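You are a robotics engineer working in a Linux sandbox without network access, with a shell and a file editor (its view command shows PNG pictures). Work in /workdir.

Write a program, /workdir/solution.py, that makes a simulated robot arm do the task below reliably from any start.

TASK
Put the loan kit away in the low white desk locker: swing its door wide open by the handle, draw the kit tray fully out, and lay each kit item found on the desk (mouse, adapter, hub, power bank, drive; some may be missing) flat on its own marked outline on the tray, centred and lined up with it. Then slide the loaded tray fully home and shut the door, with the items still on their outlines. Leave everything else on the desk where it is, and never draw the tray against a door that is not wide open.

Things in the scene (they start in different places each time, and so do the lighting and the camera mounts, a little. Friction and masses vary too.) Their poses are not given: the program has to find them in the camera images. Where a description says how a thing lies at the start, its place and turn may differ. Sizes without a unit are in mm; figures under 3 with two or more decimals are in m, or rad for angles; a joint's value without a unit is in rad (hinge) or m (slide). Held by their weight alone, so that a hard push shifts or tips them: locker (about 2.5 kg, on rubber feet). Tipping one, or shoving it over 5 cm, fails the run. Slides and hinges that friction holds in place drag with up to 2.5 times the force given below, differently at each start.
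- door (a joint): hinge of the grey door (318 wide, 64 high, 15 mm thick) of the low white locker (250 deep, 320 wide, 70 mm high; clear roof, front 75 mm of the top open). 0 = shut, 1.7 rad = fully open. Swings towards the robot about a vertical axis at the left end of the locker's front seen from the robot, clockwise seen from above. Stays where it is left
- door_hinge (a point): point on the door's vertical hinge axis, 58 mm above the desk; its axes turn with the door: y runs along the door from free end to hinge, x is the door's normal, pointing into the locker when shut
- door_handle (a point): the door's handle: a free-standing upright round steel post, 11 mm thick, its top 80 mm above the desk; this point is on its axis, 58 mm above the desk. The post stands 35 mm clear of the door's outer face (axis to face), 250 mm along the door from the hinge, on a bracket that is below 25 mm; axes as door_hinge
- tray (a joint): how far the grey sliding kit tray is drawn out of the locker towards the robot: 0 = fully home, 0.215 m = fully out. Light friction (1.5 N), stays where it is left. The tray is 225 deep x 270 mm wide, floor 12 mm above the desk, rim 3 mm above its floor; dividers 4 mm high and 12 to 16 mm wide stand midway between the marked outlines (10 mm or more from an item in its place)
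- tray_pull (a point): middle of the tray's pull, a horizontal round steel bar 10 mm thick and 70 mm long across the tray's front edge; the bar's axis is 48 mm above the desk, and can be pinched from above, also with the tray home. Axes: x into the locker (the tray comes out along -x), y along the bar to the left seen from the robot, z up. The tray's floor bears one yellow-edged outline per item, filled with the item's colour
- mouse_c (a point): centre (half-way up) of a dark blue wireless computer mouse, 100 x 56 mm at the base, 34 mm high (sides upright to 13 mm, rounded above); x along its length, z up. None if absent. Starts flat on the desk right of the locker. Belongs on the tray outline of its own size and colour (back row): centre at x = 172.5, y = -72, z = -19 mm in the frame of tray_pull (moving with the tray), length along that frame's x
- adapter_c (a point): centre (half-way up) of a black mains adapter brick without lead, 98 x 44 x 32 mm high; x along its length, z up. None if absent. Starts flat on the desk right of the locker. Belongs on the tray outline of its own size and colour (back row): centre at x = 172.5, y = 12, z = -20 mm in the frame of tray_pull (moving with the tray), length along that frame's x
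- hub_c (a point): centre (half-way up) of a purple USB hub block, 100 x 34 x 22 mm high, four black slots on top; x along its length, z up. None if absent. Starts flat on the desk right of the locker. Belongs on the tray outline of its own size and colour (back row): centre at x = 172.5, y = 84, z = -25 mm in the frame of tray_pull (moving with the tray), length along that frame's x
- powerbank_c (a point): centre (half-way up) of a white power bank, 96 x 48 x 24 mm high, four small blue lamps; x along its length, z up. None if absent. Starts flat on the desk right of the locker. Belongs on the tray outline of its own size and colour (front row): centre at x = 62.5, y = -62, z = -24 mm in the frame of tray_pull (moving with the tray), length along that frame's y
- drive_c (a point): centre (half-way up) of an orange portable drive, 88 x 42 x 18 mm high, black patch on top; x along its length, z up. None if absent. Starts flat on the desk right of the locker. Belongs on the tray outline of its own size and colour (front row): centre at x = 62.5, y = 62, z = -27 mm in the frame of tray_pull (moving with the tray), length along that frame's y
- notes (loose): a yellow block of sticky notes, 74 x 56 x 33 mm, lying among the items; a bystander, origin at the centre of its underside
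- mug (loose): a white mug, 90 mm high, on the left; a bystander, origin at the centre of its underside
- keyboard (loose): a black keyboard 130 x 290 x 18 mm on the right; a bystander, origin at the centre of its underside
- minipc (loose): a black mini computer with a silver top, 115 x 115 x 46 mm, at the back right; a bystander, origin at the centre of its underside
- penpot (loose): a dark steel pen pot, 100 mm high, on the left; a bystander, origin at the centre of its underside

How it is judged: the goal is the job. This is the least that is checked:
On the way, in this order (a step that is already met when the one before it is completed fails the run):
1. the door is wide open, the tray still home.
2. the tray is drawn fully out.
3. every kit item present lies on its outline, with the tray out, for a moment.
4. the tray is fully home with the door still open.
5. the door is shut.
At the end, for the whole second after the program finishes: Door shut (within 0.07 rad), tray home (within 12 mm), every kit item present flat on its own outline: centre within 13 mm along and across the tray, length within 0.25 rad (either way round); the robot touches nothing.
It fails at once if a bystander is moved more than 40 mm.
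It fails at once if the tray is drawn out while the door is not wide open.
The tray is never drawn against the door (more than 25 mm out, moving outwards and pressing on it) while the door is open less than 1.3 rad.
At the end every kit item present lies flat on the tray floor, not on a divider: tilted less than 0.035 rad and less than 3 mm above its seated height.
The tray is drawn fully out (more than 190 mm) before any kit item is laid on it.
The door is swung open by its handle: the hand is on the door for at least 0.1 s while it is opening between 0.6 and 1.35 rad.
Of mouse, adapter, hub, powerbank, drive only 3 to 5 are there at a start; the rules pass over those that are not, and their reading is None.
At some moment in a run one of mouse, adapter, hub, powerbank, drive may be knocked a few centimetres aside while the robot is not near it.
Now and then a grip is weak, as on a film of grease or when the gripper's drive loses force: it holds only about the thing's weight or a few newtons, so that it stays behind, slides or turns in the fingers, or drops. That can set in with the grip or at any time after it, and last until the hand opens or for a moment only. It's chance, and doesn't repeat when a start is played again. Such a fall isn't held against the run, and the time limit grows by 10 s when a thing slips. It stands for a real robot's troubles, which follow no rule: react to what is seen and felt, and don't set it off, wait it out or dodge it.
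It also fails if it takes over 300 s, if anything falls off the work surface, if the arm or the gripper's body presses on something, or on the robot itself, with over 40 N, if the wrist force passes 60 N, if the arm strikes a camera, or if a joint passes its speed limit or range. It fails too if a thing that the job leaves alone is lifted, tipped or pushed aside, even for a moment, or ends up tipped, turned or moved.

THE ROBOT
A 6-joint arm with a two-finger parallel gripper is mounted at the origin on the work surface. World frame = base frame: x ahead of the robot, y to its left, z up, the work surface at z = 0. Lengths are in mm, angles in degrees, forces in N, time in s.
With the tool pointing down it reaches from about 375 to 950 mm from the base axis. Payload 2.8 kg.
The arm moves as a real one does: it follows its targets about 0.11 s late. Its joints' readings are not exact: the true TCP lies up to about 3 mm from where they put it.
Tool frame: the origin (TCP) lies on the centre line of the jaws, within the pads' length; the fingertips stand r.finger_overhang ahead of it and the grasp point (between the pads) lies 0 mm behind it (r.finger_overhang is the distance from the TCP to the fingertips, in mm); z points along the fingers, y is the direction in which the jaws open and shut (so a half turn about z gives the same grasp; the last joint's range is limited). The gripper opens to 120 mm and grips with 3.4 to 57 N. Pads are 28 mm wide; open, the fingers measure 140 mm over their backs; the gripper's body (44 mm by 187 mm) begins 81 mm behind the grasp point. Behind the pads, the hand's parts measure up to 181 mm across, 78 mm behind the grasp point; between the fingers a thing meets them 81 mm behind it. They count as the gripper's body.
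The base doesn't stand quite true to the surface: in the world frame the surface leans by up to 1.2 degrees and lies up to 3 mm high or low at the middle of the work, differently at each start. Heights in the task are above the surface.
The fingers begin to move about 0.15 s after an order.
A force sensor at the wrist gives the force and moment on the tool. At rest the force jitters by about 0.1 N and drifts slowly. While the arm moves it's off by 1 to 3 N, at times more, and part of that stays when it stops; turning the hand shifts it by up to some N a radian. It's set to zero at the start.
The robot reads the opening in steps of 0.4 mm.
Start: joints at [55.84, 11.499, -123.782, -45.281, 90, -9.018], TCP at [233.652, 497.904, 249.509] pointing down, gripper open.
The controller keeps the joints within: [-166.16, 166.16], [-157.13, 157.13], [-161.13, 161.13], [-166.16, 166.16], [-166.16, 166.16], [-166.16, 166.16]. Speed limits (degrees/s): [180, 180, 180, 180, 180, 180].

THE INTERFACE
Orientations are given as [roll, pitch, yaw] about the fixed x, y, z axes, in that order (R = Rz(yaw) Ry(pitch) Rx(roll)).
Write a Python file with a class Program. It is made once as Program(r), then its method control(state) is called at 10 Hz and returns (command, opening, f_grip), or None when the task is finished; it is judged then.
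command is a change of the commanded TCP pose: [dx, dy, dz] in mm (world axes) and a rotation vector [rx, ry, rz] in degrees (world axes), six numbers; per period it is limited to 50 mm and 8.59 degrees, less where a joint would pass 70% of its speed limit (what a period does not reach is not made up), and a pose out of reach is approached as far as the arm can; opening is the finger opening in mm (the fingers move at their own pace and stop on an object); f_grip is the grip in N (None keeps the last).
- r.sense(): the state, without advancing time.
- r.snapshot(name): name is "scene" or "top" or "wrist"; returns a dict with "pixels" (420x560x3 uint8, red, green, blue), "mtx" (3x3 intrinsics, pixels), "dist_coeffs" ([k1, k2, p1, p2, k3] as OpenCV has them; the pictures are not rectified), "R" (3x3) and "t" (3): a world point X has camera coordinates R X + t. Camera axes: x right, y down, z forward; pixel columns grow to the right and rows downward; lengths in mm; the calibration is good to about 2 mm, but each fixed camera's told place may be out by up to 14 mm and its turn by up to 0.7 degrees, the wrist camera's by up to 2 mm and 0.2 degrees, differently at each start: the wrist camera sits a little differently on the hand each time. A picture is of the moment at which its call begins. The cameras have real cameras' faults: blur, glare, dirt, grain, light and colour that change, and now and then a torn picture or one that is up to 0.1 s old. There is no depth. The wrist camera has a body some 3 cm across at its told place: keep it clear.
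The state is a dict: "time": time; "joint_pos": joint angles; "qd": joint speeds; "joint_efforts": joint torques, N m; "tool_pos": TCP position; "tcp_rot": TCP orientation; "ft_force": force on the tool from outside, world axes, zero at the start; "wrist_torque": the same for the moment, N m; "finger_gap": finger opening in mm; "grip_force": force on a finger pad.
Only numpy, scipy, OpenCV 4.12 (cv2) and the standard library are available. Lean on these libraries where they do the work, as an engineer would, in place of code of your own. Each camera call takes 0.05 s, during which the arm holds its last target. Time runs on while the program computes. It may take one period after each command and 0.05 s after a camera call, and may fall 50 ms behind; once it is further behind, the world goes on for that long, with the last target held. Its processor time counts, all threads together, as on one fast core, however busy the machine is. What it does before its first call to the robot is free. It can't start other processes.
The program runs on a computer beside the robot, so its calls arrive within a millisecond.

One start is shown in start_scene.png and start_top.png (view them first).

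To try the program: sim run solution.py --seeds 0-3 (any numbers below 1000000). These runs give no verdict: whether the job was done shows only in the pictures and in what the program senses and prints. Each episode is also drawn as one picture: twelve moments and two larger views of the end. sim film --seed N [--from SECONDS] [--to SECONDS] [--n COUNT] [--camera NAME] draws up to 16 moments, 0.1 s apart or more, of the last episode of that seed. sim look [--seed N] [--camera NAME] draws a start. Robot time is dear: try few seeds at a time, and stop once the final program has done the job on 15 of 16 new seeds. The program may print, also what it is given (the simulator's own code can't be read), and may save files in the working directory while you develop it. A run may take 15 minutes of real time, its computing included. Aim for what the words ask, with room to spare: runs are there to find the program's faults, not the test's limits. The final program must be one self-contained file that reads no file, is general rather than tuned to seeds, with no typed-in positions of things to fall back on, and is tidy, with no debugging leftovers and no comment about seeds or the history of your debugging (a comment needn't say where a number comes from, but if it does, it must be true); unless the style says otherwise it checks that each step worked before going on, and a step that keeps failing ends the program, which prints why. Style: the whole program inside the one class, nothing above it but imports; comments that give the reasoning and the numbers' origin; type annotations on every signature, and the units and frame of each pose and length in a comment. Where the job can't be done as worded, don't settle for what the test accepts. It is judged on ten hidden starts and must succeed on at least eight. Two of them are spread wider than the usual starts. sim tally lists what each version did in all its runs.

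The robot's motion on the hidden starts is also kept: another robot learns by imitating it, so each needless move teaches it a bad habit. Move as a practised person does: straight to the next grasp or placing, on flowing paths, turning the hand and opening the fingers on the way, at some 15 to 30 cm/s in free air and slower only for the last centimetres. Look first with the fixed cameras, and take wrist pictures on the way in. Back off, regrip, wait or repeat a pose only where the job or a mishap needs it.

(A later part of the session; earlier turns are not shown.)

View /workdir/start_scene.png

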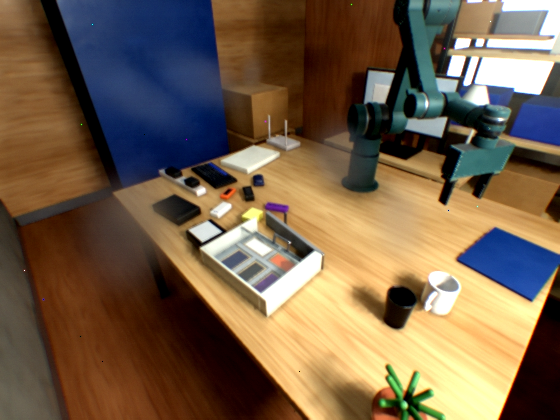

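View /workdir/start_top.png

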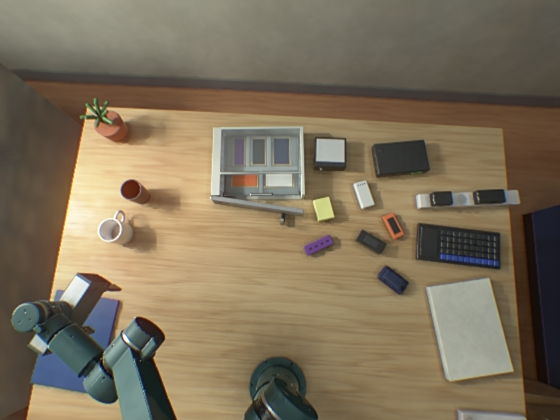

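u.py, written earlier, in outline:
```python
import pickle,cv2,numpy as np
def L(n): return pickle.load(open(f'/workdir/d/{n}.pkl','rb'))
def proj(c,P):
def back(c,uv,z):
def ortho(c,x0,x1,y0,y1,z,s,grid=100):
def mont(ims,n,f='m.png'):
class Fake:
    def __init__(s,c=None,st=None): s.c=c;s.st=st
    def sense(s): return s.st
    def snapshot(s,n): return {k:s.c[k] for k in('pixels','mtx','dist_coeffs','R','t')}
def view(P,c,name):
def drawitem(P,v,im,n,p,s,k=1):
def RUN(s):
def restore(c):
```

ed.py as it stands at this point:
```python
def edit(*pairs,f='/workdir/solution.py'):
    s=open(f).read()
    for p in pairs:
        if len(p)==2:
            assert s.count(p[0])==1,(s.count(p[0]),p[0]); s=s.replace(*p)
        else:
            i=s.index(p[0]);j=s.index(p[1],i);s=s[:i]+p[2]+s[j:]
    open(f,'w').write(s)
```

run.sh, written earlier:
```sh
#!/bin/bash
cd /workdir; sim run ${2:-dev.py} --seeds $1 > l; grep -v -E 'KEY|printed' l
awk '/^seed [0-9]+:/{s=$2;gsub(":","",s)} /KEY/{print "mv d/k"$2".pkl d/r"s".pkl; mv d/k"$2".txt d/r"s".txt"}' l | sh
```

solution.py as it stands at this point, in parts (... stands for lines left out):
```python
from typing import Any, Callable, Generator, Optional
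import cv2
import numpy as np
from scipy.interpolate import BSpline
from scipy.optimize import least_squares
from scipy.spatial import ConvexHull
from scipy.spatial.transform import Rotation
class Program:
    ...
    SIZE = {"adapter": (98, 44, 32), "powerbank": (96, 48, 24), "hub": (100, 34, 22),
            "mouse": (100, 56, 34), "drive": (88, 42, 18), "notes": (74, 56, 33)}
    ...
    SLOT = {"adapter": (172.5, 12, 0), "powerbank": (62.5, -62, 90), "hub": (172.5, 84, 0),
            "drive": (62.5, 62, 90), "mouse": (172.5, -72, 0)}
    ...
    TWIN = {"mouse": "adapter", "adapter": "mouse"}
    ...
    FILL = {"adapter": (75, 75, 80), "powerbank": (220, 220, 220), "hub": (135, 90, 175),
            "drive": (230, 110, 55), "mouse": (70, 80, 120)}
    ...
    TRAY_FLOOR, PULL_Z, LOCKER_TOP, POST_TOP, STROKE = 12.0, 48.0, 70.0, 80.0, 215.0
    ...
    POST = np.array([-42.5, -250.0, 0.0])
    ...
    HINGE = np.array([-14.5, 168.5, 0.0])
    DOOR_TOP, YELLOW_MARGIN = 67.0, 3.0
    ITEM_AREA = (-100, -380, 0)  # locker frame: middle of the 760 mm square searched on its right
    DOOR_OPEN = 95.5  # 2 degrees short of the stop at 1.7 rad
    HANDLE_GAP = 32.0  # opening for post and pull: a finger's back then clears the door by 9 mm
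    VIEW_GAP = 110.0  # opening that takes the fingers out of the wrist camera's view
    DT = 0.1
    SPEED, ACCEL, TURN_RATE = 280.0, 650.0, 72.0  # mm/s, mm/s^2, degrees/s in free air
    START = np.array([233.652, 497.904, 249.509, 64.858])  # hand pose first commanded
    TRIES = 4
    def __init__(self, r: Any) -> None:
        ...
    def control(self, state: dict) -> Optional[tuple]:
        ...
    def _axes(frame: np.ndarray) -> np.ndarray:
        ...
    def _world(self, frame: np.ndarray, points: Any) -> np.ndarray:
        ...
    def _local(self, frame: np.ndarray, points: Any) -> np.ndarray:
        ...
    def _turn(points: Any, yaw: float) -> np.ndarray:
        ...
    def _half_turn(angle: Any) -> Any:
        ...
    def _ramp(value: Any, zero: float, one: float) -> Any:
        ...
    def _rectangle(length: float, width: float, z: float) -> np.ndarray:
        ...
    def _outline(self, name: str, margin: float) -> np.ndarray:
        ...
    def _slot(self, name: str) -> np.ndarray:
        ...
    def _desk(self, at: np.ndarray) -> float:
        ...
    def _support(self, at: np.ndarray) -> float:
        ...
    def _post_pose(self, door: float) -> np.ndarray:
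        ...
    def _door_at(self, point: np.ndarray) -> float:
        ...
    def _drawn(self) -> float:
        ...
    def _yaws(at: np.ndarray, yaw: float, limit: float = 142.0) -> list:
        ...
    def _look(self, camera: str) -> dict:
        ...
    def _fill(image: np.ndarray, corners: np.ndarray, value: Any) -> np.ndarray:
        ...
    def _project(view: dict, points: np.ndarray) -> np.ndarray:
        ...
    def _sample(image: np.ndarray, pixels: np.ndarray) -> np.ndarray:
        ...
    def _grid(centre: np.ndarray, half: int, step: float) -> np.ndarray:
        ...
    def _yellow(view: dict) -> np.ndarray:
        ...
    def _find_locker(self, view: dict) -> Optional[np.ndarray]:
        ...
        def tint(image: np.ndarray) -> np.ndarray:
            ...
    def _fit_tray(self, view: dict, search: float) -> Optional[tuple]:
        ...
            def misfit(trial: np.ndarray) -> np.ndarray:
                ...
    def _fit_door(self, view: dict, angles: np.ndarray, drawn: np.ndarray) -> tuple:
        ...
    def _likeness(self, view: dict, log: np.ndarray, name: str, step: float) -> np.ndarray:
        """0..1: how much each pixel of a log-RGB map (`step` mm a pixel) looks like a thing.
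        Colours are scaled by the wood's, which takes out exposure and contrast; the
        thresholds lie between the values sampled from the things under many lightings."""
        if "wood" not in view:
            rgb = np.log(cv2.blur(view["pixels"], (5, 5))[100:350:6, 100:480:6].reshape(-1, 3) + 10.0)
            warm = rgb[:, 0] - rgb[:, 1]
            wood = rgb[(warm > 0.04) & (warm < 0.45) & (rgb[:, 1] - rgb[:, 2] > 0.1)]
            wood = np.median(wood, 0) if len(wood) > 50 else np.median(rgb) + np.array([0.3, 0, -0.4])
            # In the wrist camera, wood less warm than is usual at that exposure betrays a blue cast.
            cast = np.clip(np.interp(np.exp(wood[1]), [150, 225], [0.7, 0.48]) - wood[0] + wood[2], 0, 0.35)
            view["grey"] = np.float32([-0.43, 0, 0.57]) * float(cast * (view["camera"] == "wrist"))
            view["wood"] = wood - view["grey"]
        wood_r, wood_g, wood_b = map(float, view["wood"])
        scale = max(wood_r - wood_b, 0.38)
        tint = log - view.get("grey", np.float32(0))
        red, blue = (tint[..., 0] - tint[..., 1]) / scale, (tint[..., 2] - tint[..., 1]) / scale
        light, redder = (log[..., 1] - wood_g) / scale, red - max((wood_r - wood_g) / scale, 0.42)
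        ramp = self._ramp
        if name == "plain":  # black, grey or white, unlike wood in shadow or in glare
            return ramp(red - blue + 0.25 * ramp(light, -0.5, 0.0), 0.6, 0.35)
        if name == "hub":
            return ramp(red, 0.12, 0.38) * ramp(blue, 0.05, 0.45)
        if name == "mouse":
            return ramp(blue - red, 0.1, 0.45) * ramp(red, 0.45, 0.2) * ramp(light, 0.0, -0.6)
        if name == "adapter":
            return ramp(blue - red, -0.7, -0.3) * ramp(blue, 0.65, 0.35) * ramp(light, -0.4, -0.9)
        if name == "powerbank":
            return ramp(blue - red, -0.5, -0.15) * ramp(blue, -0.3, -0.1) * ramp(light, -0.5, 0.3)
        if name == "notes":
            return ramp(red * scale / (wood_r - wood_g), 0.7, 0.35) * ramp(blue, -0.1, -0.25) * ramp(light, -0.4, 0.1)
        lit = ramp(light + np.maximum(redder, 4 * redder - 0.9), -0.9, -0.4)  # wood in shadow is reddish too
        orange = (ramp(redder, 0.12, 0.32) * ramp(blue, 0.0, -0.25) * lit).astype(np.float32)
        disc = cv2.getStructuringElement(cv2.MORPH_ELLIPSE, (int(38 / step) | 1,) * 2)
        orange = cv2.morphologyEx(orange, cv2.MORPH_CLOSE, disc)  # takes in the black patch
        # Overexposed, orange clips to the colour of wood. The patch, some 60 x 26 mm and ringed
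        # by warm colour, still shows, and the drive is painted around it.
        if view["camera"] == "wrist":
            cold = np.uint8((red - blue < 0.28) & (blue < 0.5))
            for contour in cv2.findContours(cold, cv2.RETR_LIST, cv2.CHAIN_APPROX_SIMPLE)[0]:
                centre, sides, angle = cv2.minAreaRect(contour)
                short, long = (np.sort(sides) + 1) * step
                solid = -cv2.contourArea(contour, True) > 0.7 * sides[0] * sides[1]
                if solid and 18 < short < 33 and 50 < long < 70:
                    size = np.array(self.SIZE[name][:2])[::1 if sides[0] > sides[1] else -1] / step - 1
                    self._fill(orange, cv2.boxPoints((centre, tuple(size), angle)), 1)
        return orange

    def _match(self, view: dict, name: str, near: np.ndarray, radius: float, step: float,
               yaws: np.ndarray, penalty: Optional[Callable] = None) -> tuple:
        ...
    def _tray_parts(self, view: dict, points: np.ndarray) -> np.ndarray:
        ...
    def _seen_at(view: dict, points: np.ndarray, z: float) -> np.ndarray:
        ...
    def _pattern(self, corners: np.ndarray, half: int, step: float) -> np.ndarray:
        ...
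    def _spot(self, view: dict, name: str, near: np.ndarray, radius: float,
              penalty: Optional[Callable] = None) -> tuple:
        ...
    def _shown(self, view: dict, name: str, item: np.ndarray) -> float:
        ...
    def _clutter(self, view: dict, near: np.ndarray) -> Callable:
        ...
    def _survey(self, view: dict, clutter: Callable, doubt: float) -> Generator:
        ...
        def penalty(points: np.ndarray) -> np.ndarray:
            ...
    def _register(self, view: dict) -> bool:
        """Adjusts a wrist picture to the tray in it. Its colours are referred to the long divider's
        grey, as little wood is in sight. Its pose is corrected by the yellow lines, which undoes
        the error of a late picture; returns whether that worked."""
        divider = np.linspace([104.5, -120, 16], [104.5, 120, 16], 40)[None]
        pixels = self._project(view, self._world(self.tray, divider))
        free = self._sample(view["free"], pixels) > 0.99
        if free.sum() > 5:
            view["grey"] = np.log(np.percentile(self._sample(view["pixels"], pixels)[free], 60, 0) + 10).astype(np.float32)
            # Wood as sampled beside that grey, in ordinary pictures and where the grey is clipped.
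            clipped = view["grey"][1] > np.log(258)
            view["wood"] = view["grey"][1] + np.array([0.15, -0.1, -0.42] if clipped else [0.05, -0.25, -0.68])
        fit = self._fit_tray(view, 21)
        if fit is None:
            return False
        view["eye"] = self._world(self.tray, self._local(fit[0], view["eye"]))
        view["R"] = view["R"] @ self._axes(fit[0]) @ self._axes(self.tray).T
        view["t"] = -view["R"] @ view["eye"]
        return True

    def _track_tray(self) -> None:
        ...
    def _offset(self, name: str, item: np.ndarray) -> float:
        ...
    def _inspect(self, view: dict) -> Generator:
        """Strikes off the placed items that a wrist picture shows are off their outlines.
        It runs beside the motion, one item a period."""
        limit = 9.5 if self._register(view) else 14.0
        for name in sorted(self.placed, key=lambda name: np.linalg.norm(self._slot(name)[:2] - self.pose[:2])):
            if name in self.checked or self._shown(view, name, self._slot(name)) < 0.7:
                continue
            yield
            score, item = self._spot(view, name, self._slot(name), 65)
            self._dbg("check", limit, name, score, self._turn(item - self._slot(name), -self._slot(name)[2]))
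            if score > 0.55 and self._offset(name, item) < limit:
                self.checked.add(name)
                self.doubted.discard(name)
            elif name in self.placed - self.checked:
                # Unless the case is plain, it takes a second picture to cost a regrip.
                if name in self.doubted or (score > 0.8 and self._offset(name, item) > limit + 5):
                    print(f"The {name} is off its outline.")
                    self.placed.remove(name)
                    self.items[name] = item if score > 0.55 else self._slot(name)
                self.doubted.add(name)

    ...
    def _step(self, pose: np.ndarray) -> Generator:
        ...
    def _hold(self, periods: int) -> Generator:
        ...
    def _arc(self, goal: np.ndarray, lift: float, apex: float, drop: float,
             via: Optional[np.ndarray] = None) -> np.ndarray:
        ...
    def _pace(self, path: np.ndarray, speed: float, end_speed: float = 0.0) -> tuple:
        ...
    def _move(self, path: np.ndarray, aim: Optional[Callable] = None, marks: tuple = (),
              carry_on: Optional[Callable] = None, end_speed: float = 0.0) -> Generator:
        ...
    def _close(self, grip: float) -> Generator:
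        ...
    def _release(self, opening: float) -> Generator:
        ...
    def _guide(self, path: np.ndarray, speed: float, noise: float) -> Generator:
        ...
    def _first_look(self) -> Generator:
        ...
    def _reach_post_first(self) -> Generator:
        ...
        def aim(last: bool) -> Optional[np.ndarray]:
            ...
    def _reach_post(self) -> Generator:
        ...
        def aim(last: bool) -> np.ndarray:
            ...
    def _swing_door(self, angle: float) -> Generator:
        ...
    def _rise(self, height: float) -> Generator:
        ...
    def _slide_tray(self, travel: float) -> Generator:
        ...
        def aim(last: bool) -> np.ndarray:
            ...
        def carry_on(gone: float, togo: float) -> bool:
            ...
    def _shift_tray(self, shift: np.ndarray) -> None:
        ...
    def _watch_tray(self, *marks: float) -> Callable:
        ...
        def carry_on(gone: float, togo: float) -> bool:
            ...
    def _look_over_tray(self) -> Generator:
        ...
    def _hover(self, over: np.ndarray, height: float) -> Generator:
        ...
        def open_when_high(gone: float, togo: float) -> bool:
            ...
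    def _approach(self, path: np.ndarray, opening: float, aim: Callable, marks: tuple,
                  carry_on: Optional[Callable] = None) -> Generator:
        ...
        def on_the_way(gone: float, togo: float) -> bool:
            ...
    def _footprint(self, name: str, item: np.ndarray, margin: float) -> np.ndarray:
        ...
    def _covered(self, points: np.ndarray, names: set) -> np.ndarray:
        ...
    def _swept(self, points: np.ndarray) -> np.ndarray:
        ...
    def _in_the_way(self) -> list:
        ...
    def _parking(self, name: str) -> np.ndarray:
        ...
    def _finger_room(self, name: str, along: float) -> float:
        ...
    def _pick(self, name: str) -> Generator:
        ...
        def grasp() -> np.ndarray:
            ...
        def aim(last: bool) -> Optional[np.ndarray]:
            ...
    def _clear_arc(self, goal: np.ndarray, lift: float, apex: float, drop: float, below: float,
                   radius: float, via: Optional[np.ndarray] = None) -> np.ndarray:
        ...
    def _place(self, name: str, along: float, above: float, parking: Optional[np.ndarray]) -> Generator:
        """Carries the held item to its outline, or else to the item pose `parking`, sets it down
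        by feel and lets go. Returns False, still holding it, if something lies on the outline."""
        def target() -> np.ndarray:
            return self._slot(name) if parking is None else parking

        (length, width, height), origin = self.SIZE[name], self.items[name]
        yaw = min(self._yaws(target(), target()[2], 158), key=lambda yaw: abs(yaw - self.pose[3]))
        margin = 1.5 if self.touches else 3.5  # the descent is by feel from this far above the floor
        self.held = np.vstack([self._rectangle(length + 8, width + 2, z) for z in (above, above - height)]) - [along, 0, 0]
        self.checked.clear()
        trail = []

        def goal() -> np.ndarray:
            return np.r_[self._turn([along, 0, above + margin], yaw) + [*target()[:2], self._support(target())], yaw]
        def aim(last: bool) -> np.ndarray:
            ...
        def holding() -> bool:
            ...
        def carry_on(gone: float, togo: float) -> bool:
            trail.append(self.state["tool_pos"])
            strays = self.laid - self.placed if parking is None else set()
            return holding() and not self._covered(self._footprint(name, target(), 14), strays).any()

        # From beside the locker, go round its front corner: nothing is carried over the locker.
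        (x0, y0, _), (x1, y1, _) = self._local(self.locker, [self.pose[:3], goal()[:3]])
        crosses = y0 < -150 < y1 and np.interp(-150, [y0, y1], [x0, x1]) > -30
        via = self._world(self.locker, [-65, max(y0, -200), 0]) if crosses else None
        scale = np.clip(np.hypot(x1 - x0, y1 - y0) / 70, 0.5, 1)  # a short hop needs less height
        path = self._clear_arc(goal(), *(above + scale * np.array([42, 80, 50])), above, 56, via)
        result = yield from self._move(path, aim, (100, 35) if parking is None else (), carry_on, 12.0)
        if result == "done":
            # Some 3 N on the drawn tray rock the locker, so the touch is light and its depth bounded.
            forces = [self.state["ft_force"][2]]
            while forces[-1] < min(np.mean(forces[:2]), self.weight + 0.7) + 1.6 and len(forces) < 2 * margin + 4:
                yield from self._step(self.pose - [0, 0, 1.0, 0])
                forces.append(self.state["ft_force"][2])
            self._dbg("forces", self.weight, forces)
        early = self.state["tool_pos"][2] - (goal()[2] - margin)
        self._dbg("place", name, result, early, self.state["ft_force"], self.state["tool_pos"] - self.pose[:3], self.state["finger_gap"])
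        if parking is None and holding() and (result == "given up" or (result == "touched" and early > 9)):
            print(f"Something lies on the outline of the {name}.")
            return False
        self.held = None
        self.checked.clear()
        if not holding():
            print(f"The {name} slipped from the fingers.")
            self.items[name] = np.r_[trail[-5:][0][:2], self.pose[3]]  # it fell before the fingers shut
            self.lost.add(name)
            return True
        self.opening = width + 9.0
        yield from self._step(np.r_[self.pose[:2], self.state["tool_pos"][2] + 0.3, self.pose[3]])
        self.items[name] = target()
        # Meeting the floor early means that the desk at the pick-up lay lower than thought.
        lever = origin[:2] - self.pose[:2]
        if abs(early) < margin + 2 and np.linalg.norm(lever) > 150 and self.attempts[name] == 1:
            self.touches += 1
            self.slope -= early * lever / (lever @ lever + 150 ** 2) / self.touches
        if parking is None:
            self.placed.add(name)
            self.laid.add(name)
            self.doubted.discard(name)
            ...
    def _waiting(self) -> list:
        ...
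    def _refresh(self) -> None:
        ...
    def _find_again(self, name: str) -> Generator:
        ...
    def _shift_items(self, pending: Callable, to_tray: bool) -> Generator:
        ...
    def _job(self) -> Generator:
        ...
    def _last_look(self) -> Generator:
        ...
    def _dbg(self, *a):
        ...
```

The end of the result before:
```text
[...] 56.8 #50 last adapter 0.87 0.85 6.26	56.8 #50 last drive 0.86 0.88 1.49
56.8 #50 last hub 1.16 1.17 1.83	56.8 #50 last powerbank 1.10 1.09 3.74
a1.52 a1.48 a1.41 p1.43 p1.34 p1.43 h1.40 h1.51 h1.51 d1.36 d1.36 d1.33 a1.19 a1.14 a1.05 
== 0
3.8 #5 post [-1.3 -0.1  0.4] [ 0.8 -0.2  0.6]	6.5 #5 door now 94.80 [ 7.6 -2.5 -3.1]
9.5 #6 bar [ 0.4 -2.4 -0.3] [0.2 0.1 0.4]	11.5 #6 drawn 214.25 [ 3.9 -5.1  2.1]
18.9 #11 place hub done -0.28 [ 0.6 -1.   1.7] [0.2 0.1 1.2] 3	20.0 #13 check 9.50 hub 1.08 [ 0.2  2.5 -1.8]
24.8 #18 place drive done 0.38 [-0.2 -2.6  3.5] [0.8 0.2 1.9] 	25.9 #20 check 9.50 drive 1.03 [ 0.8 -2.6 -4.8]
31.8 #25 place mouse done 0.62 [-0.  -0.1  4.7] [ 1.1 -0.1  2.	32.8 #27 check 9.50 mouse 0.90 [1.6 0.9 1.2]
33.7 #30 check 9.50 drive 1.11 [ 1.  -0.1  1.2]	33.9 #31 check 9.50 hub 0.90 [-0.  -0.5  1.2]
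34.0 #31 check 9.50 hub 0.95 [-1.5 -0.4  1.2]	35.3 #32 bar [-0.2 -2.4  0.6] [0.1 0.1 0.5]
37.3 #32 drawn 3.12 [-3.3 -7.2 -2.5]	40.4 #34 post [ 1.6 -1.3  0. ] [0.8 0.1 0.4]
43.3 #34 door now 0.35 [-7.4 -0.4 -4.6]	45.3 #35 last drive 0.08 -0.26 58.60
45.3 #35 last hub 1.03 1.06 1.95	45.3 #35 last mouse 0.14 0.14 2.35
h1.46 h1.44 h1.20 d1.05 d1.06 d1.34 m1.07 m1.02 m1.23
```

```bash
cd /workdir; head -28 d/r4.txt | cut -c1-170; python3 -c "
from u import *
show(4,[6,30,40,41,46,47]);a=cv2.imread('m.png');show(6,[27,35,43,50,51,52]);cv2.imwrite('m.png',np.vstack([a,cv2.imread('m.png')]))"; sim film --seed 4 --from 4 --to 7.5 --n 6 --camera wrist
```

View /workdir/m.png

```text
2.4 #1 first ([625.2  40.    0.7   0.6   0.5   5.3] 77) ((7.00 0.00))
2.6 #2 first ([624.8  39.3  -1.1   0.3  -0.5   5. ] 99) ((7.00 1.00))
2.8 #3 first ([623.4  39.1   1.4   0.2   0.2   5.2] 116) ((7.25 2.00))
3.7 #4 aim powerbank 1.64 [ 443.6 -144.4   60. ] 1.00 False
3.9 #5 aim powerbank 1.64 [ 443.6 -142.9   60. ] 1.00 False
4.1 #6 aim powerbank 1.66 [ 442.1 -142.9   60. ] 1.00 False
4.9 #6 pick powerbank done 0.00 10 [0.8 1.  1.5]
5.2 #6 closed 48.08 24.97 [0.4 0.6 0.5] [-0.1 -0.6  0.2]
6.8 #6 forces -1.32 (-1.20 13.24)
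6.8 #6 place powerbank done 4.62 [-4.   4.1 13.2] [0.3 0.1 2.1] 47.71
8.1 #7 door (7.00 7.25)
8.3 #8 door (7.00 7.25 7.25)
9.5 #8 post [0.8 0.  0.8] [ 0.1 -0.2  0.3]
12.2 #8 guide [ 1.6  0.  -1.3  0. ] 0.02 2.42 10.64
12.2 #8 door now 95.64 [ 6.4 -0.5  2.3]
12.4 #8 items notes[ 317.1 -132.9  153. ] powerbank[ 423.6 -202.9   60. ] hub[ 375.6 -430.9  159. ] adapter[ 635.1 -252.9   39. ] mouse[ 485.1 -304.4   18. ] [8.4 5.4 0. 
14.2 #9 track [-0.2 -4.1  4.2] [0.2 1.2 0.8] 97
15.2 #9 bar [0.7 1.  1.6] [0.2 0.1 0.3]
17.2 #9 guide [0.  1.9 0.1 0. ] 2.57 4.99 9.54
17.2 #9 drawn 212.11 [3.8 5.4 1.9]
17.4 #10 refresh powerbank 0.80 [ 422.1 -190.9   60. ] [ 423.6 -202.9   60. ]
18.6 #11 aim powerbank 1.61 [ 427.6 -204.4   60. ] 1.00 False
18.8 #12 aim powerbank 1.63 [ 427.6 -202.9   60. ] 1.00 False
19.0 #13 aim powerbank 1.64 [ 426.1 -202.9   60. ] 1.00 False
19.8 #13 pick powerbank done -0.00 10 [ 0.8  1.1 -0.5]
20.1 #13 closed 48.08 25.00 [ 1.8  0.8 -0.9] [-0.4 -0.1  0.1]
22.1 #14 forces -1.20 (-1.14 -1.02 3.67)
22.1 #14 place powerbank done 3.37 [0.2 1.7 3.7] [ 0.6 -0.7  1.9] 47.71
picture: /workdir/pics/part_1_4.png
```

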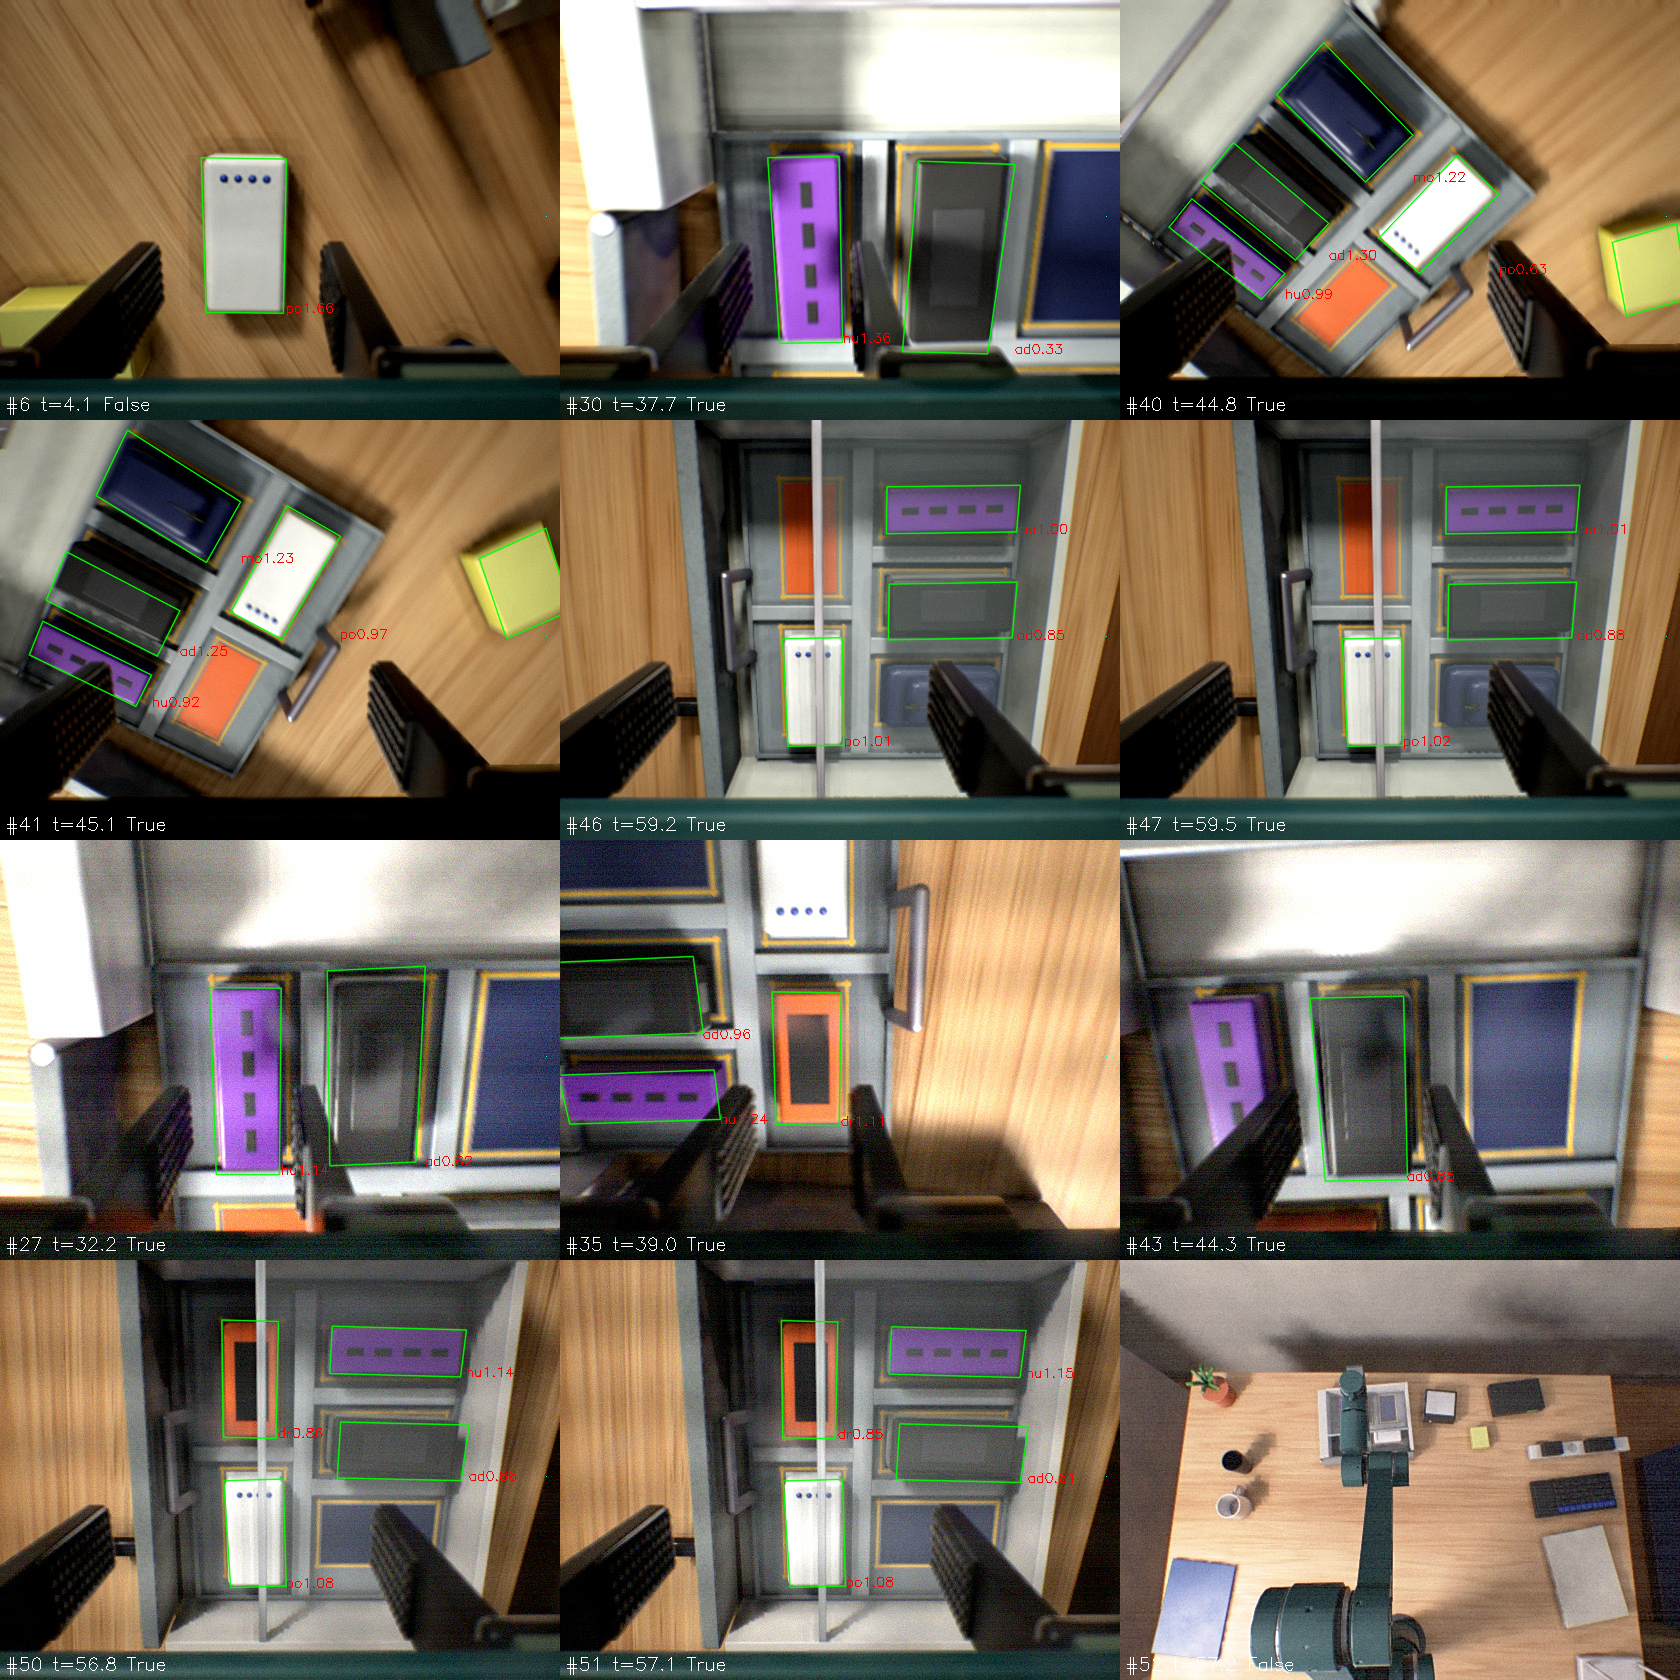

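```bash
cd /workdir; python3 - <<'E'
from ed import edit
edit(('''            return ramp(blue - red, -0.7, -0.3) * ramp(blue, 0.65, 0.35) * ramp(light, -0.4, -0.9)
''','''            sheen = 0.25 * (view["camera"] == "wrist")  # from close by, its top mirrors the lamps
            return ramp(blue - red, -0.7, -0.3) * ramp(blue, 0.65, 0.35) * ramp(light - sheen, -0.4, -0.9)
'''),
('''        divider = np.linspace([104.5, -120, 16], [104.5, 120, 16], 40)[None]
        pixels = self._project(view, self._world(self.tray, divider))
''','''        dividers = np.linspace([[104.5, -120, 16], [104.5, 0, 16], [125, -27, 16], [125, 50.5, 16], [20, 0, 16]],
                               [[104.5, 0, 16], [104.5, 120, 16], [220, -27, 16], [220, 50.5, 16], [90, 0, 16]], 15)
        pixels = self._project(view, self._world(self.tray, dividers))  # midway between the outlines
'''),("the long divider's\n","the dividers'\n"),('[free], 60, 0)','[free], 65, 0)'))
E
cat > t6.py <<'E'
from u import *
import sys,re
for s in sys.argv[1:]:
  V=RUN(s)['V'];n=0;o=[]
  for i,c in enumerate(V):
    if c['cam']!='wrist':continue
    P,v=restore(c)
    if P._support(P.pose)==P._desk(P.pose) or P._drawn()<150 or c['st']['grip_force']>5:continue
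    reg=P._register(v)
    for k in P.placed:
        p=P._slot(k)
        if P._shown(v,k,p)<.7:continue
        sc,q=P._spot(v,k,p,65);st=P._match(v,k,p,6,1.5,p[2:])[0];n+=1
        if P._offset(k,q)>9.5 or sc<.6:o.append(f'#{i}{k[:2]} {int(reg)} {sc:.2f}/{st:.2f} {P._offset(k,q):.0f}')
  print(s,n,' | '.join(o))
E
python3 t6.py 0 1 3 4 5 6 7 20
```

View /workdir/pics/part_1_4.png

```text
0 11 
1 67 #48hu 1 0.89/0.69 29 | #49hu 1 1.02/0.68 29 | #50hu 1 0.94/0.67 29 | #65hu 1 1.31/1.05 16 | #66hu 1 1.27/1.03 14 | #67hu 1 1.24/1.03 16
3 34 #40dr 1 1.59/1.23 19
4 20 #39ad 1 1.34/1.20 11 | #40ad 1 1.36/1.22 12
5 9 
6 27 #27ad 1 0.69/0.46 13 | #35ad 1 0.94/0.92 16
7 9 
20 15
```

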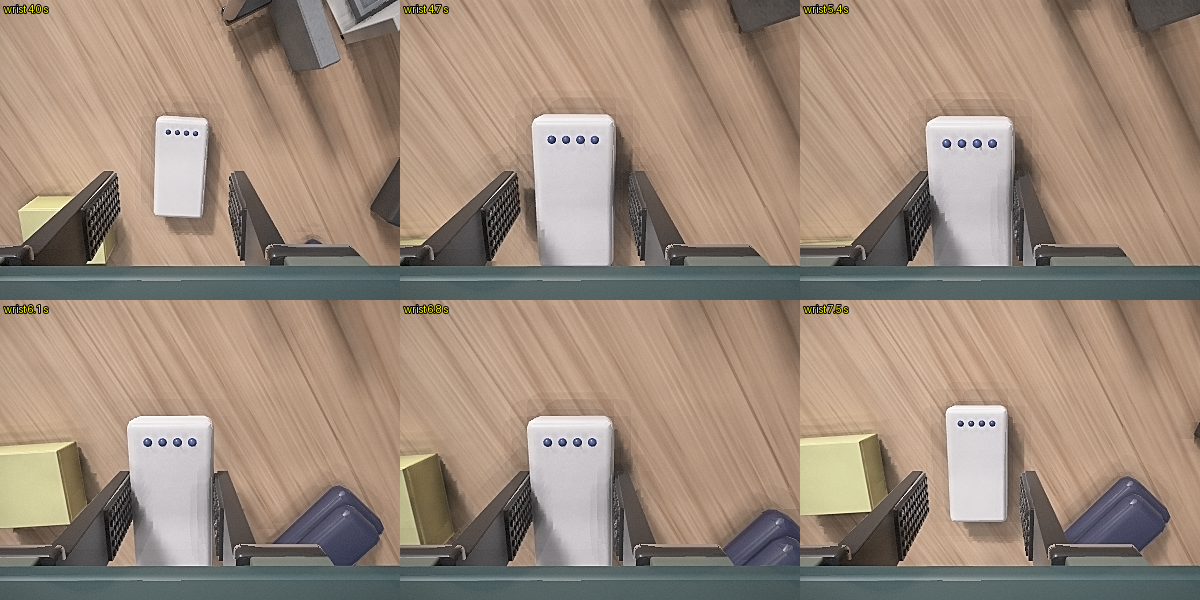

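```bash
cd /workdir; python3 - <<'E'
from ed import edit
edit(('margin = 1.5 if self.touches else 3.5  #','margin = 2.5  #'),('len(forces) < 2 * margin + 4','len(forces) < 9'),
('''abs(early) < margin + 2 and''','abs(early) < 6 and'),('** 2) / self.touches','** 2) / (self.touches + 1)'),
('''        limit = 9.5 if self._register(view) else 14.0
''','''        exact = self._register(view)
'''),
('''            self._dbg("check"''','''            limit = 9.5 if exact and name != "adapter" else 13.5  # the adapter merges with its shadow
            self._dbg("check"'''))
E
cat > sm.sh <<'E'
for s in "$@"; do echo "== $s"; grep -E ' (again|stop) |(pick|place) .*(given|touched)' d/r$s.txt | cut -c1-100; awk '$3=="aim"{a=a substr($4,1,1) $5 " "} $3=="place"{p=p substr($4,1,1) $6 " "} $3=="last"{l=l substr($4,1,1) $5 "/" $7 " "} $3=="drawn"{d=d $4 " "} $4=="now"{d=d $5 " "} END{print "aim " a; print "early " p " last " l " door/tray " d}' d/r$s.txt; done
E
cat > fin.py <<'E'
from u import *
import sys
ims=[]
for s in sys.argv[1:]:
    V=RUN(s)['V'];a=cv2.resize(V[-3]['pixels'][...,::-1],(360,270));cv2.putText(a,s,(5,260),0,.8,(255,255,255),2)
    ims.append(np.hstack([V[0]['pixels'][80:350,170:470,::-1],V[-2]['pixels'][80:350,170:470,::-1],a]))
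mont(ims,2)
E
./run.sh 8-15 | grep -v drawn; sh sm.sh $(seq 8 15); python3 fin.py $(seq 8 15)
```

View /workdir/m.png

```text
seed 8: ran (52.8 s, 1.0 s of it while the program computed)
  peaks (forces smoothed over 0.04 s; joint_speed as a share of its limit): {'wrist_N': 13.12, 'joint_speed': 0.49}
    Put away: drive, hub, mouse, powerbank.
seed 9: ran (116.62 s, 1.62 s of it while the program computed)
  peaks (forces smoothed over 0.04 s; joint_speed as a share of its limit): {'wrist_N': 47.03, 'joint_speed': 0.55}
    The drive is off its outline.
    The adapter is off its outline.
    The adapter cannot be made out, but it was felt to seat and is nowhere else.
    The tray did not follow the hand.
    The tray did not follow the hand.
    The tray did not follow the hand.
    The tray did not follow the hand.
    The tray did not follow the hand.
    The tray did not follow the hand.
    The tray did not follow the hand.
    The tray did not follow the hand.
    Stopped: the tray would not go home
seed 10: ran (46.01 s, 0.76 s of it while the program computed)
  peaks (forces smoothed over 0.04 s; joint_speed as a share of its limit): {'wrist_N': 11.58, 'joint_speed': 0.57}
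    Put away: drive, mouse, powerbank.
seed 11: ran (71.08 s, 0.57 s of it while the program computed)
  peaks (forces smoothed over 0.04 s; joint_speed as a share of its limit): {'wrist_N': 12.29, 'joint_speed': 0.54}
    The powerbank is off its outline.
    Put away: adapter, drive, hub, mouse, powerbank.
seed 12: ran (46.93 s, 0.73 s of it while the program computed)
  peaks (forces smoothed over 0.04 s; joint_speed as a share of its limit): {'wrist_N': 16.52, 'joint_speed': 0.5}
    Put away: adapter, mouse, powerbank.
seed 13: ran (52.74 s, 0.89 s of it while the program computed)
  peaks (forces smoothed over 0.04 s; joint_speed as a share of its limit): {'wrist_N': 15.2, 'joint_speed': 0.53}
    Put away: adapter, drive, hub, powerbank.
seed 14: ran (54.07 s, 0.57 s of it while the program computed)
  peaks (forces smoothed over 0.04 s; joint_speed as a share of its limit): {'wrist_N': 16.34, 'joint_speed': 0.49}
    Put away: adapter, hub, mouse, powerbank.
seed 15: ran (52.79 s, 0.69 s of it while the program computed)
  peaks (forces smoothed over 0.04 s; joint_speed as a share of its limit): {'wrist_N': 12.26, 'joint_speed': 0.55}
    Put away: adapter, mouse, powerbank.
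8 run
== 8
aim p0.38 p0.74 p1.29 h1.53 h1.55 h1.55 d1.05 d1.41 d1.41 m0.79 m1.19 m1.40 
early p4.13 h1.20 d1.92 m0.34  last d0.80/1.48 h1.12/2.97 m0.17/0.77 p1.19/3.40  door/tray 95.23 209.59 -0.52 0.33 
== 9
81.1 #68 pick adapter touched 0.00 10 [-0.   7.4  6.1]
82.2 #69 again adapter 0.29 [393.7 399.2  -3. ]
83.6 #70 again adapter 0.75 [569.7 519.2  87. ]
aim a1.44 a1.49 a1.46 p0.52 p0.91 p1.56 h1.51 h1.52 h1.50 d1.21 d0.90 d1.36 m0.68 m1.08 m1.41 d1.48 d1.44 d1.43 a0.86 a0.80 a0.55 
early a-2.86 p-1.32 h0.27 d-2.19 m-0.65 d0.81  last a1.23/69.63 d1.05/2.40 h1.05/3.77 m0.08/1.18 p1.07/2.68  door/tray 95.05 208.00 214.86 -0.48 0.73 94.98 208.28 
== 10
aim p1.62 p1.44 p1.58 d1.43 d1.31 d1.31 m0.89 m1.27 m1.43 
early p-0.70 d-0.19 m4.60  last d1.09/2.95 m0.26/0.76 p1.20/9.66  door/tray 95.08 212.27 -0.74 1.07 
== 11
aim a1.12 a0.74 a1.27 p1.23 p1.19 p1.56 h1.61 h1.61 h1.59 d1.34 d1.32 d1.31 m0.91 m1.02 m1.36 p1.44 p1.35 p1.33 
early a-3.06 p-0.61 h-1.84 d-1.69 m-0.03 p-0.13  last a0.98/69.39 d1.08/2.63 h1.23/1.96 m0.16/2.04 p1.05/1.48  door/tray 95.16 214.09 -0.21 1.01 
== 12
aim a1.29 a1.39 a1.46 p1.44 p1.70 p1.69 m1.12 m1.16 m1.22 
early a-1.22 p-1.32 m0.18  last a1.04/2.53 m0.23/0.64 p1.15/1.58  door/tray 94.82 214.51 2.56 1.34 
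== 13
aim a1.37 a1.45 a1.57 p1.64 p1.64 p1.58 h1.49 h1.13 h1.39 d0.69 d0.75 d1.27 
early a0.90 p-0.13 h-2.81 d0.10  last a1.00/2.28 d1.07/1.75 h1.15/1.67 p1.05/2.01  door/tray 95.16 209.74 0.53 0.44 
== 14
aim a1.37 a1.42 a1.46 p1.36 p1.40 p1.45 h1.55 h1.57 h1.53 m0.72 m1.07 m1.51 
early a-2.43 p-2.30 h-0.71 m-0.96  last a0.92/9.14 h1.11/3.56 m0.12/1.19 p1.00/2.26  door/tray 95.11 209.36 1.06 0.53 
== 15
aim m1.34 m1.41 m1.44 m1.49 m1.43 m1.49 a0.41 a0.92 a1.57 p0.37 p0.97 p1.47 
early m0.21 m-0.96 a-0.79 p-1.05  last a1.04/2.12 m0.25/1.29 p1.11/17.33  door/tray 95.63 213.31 -0.24 1.16
```

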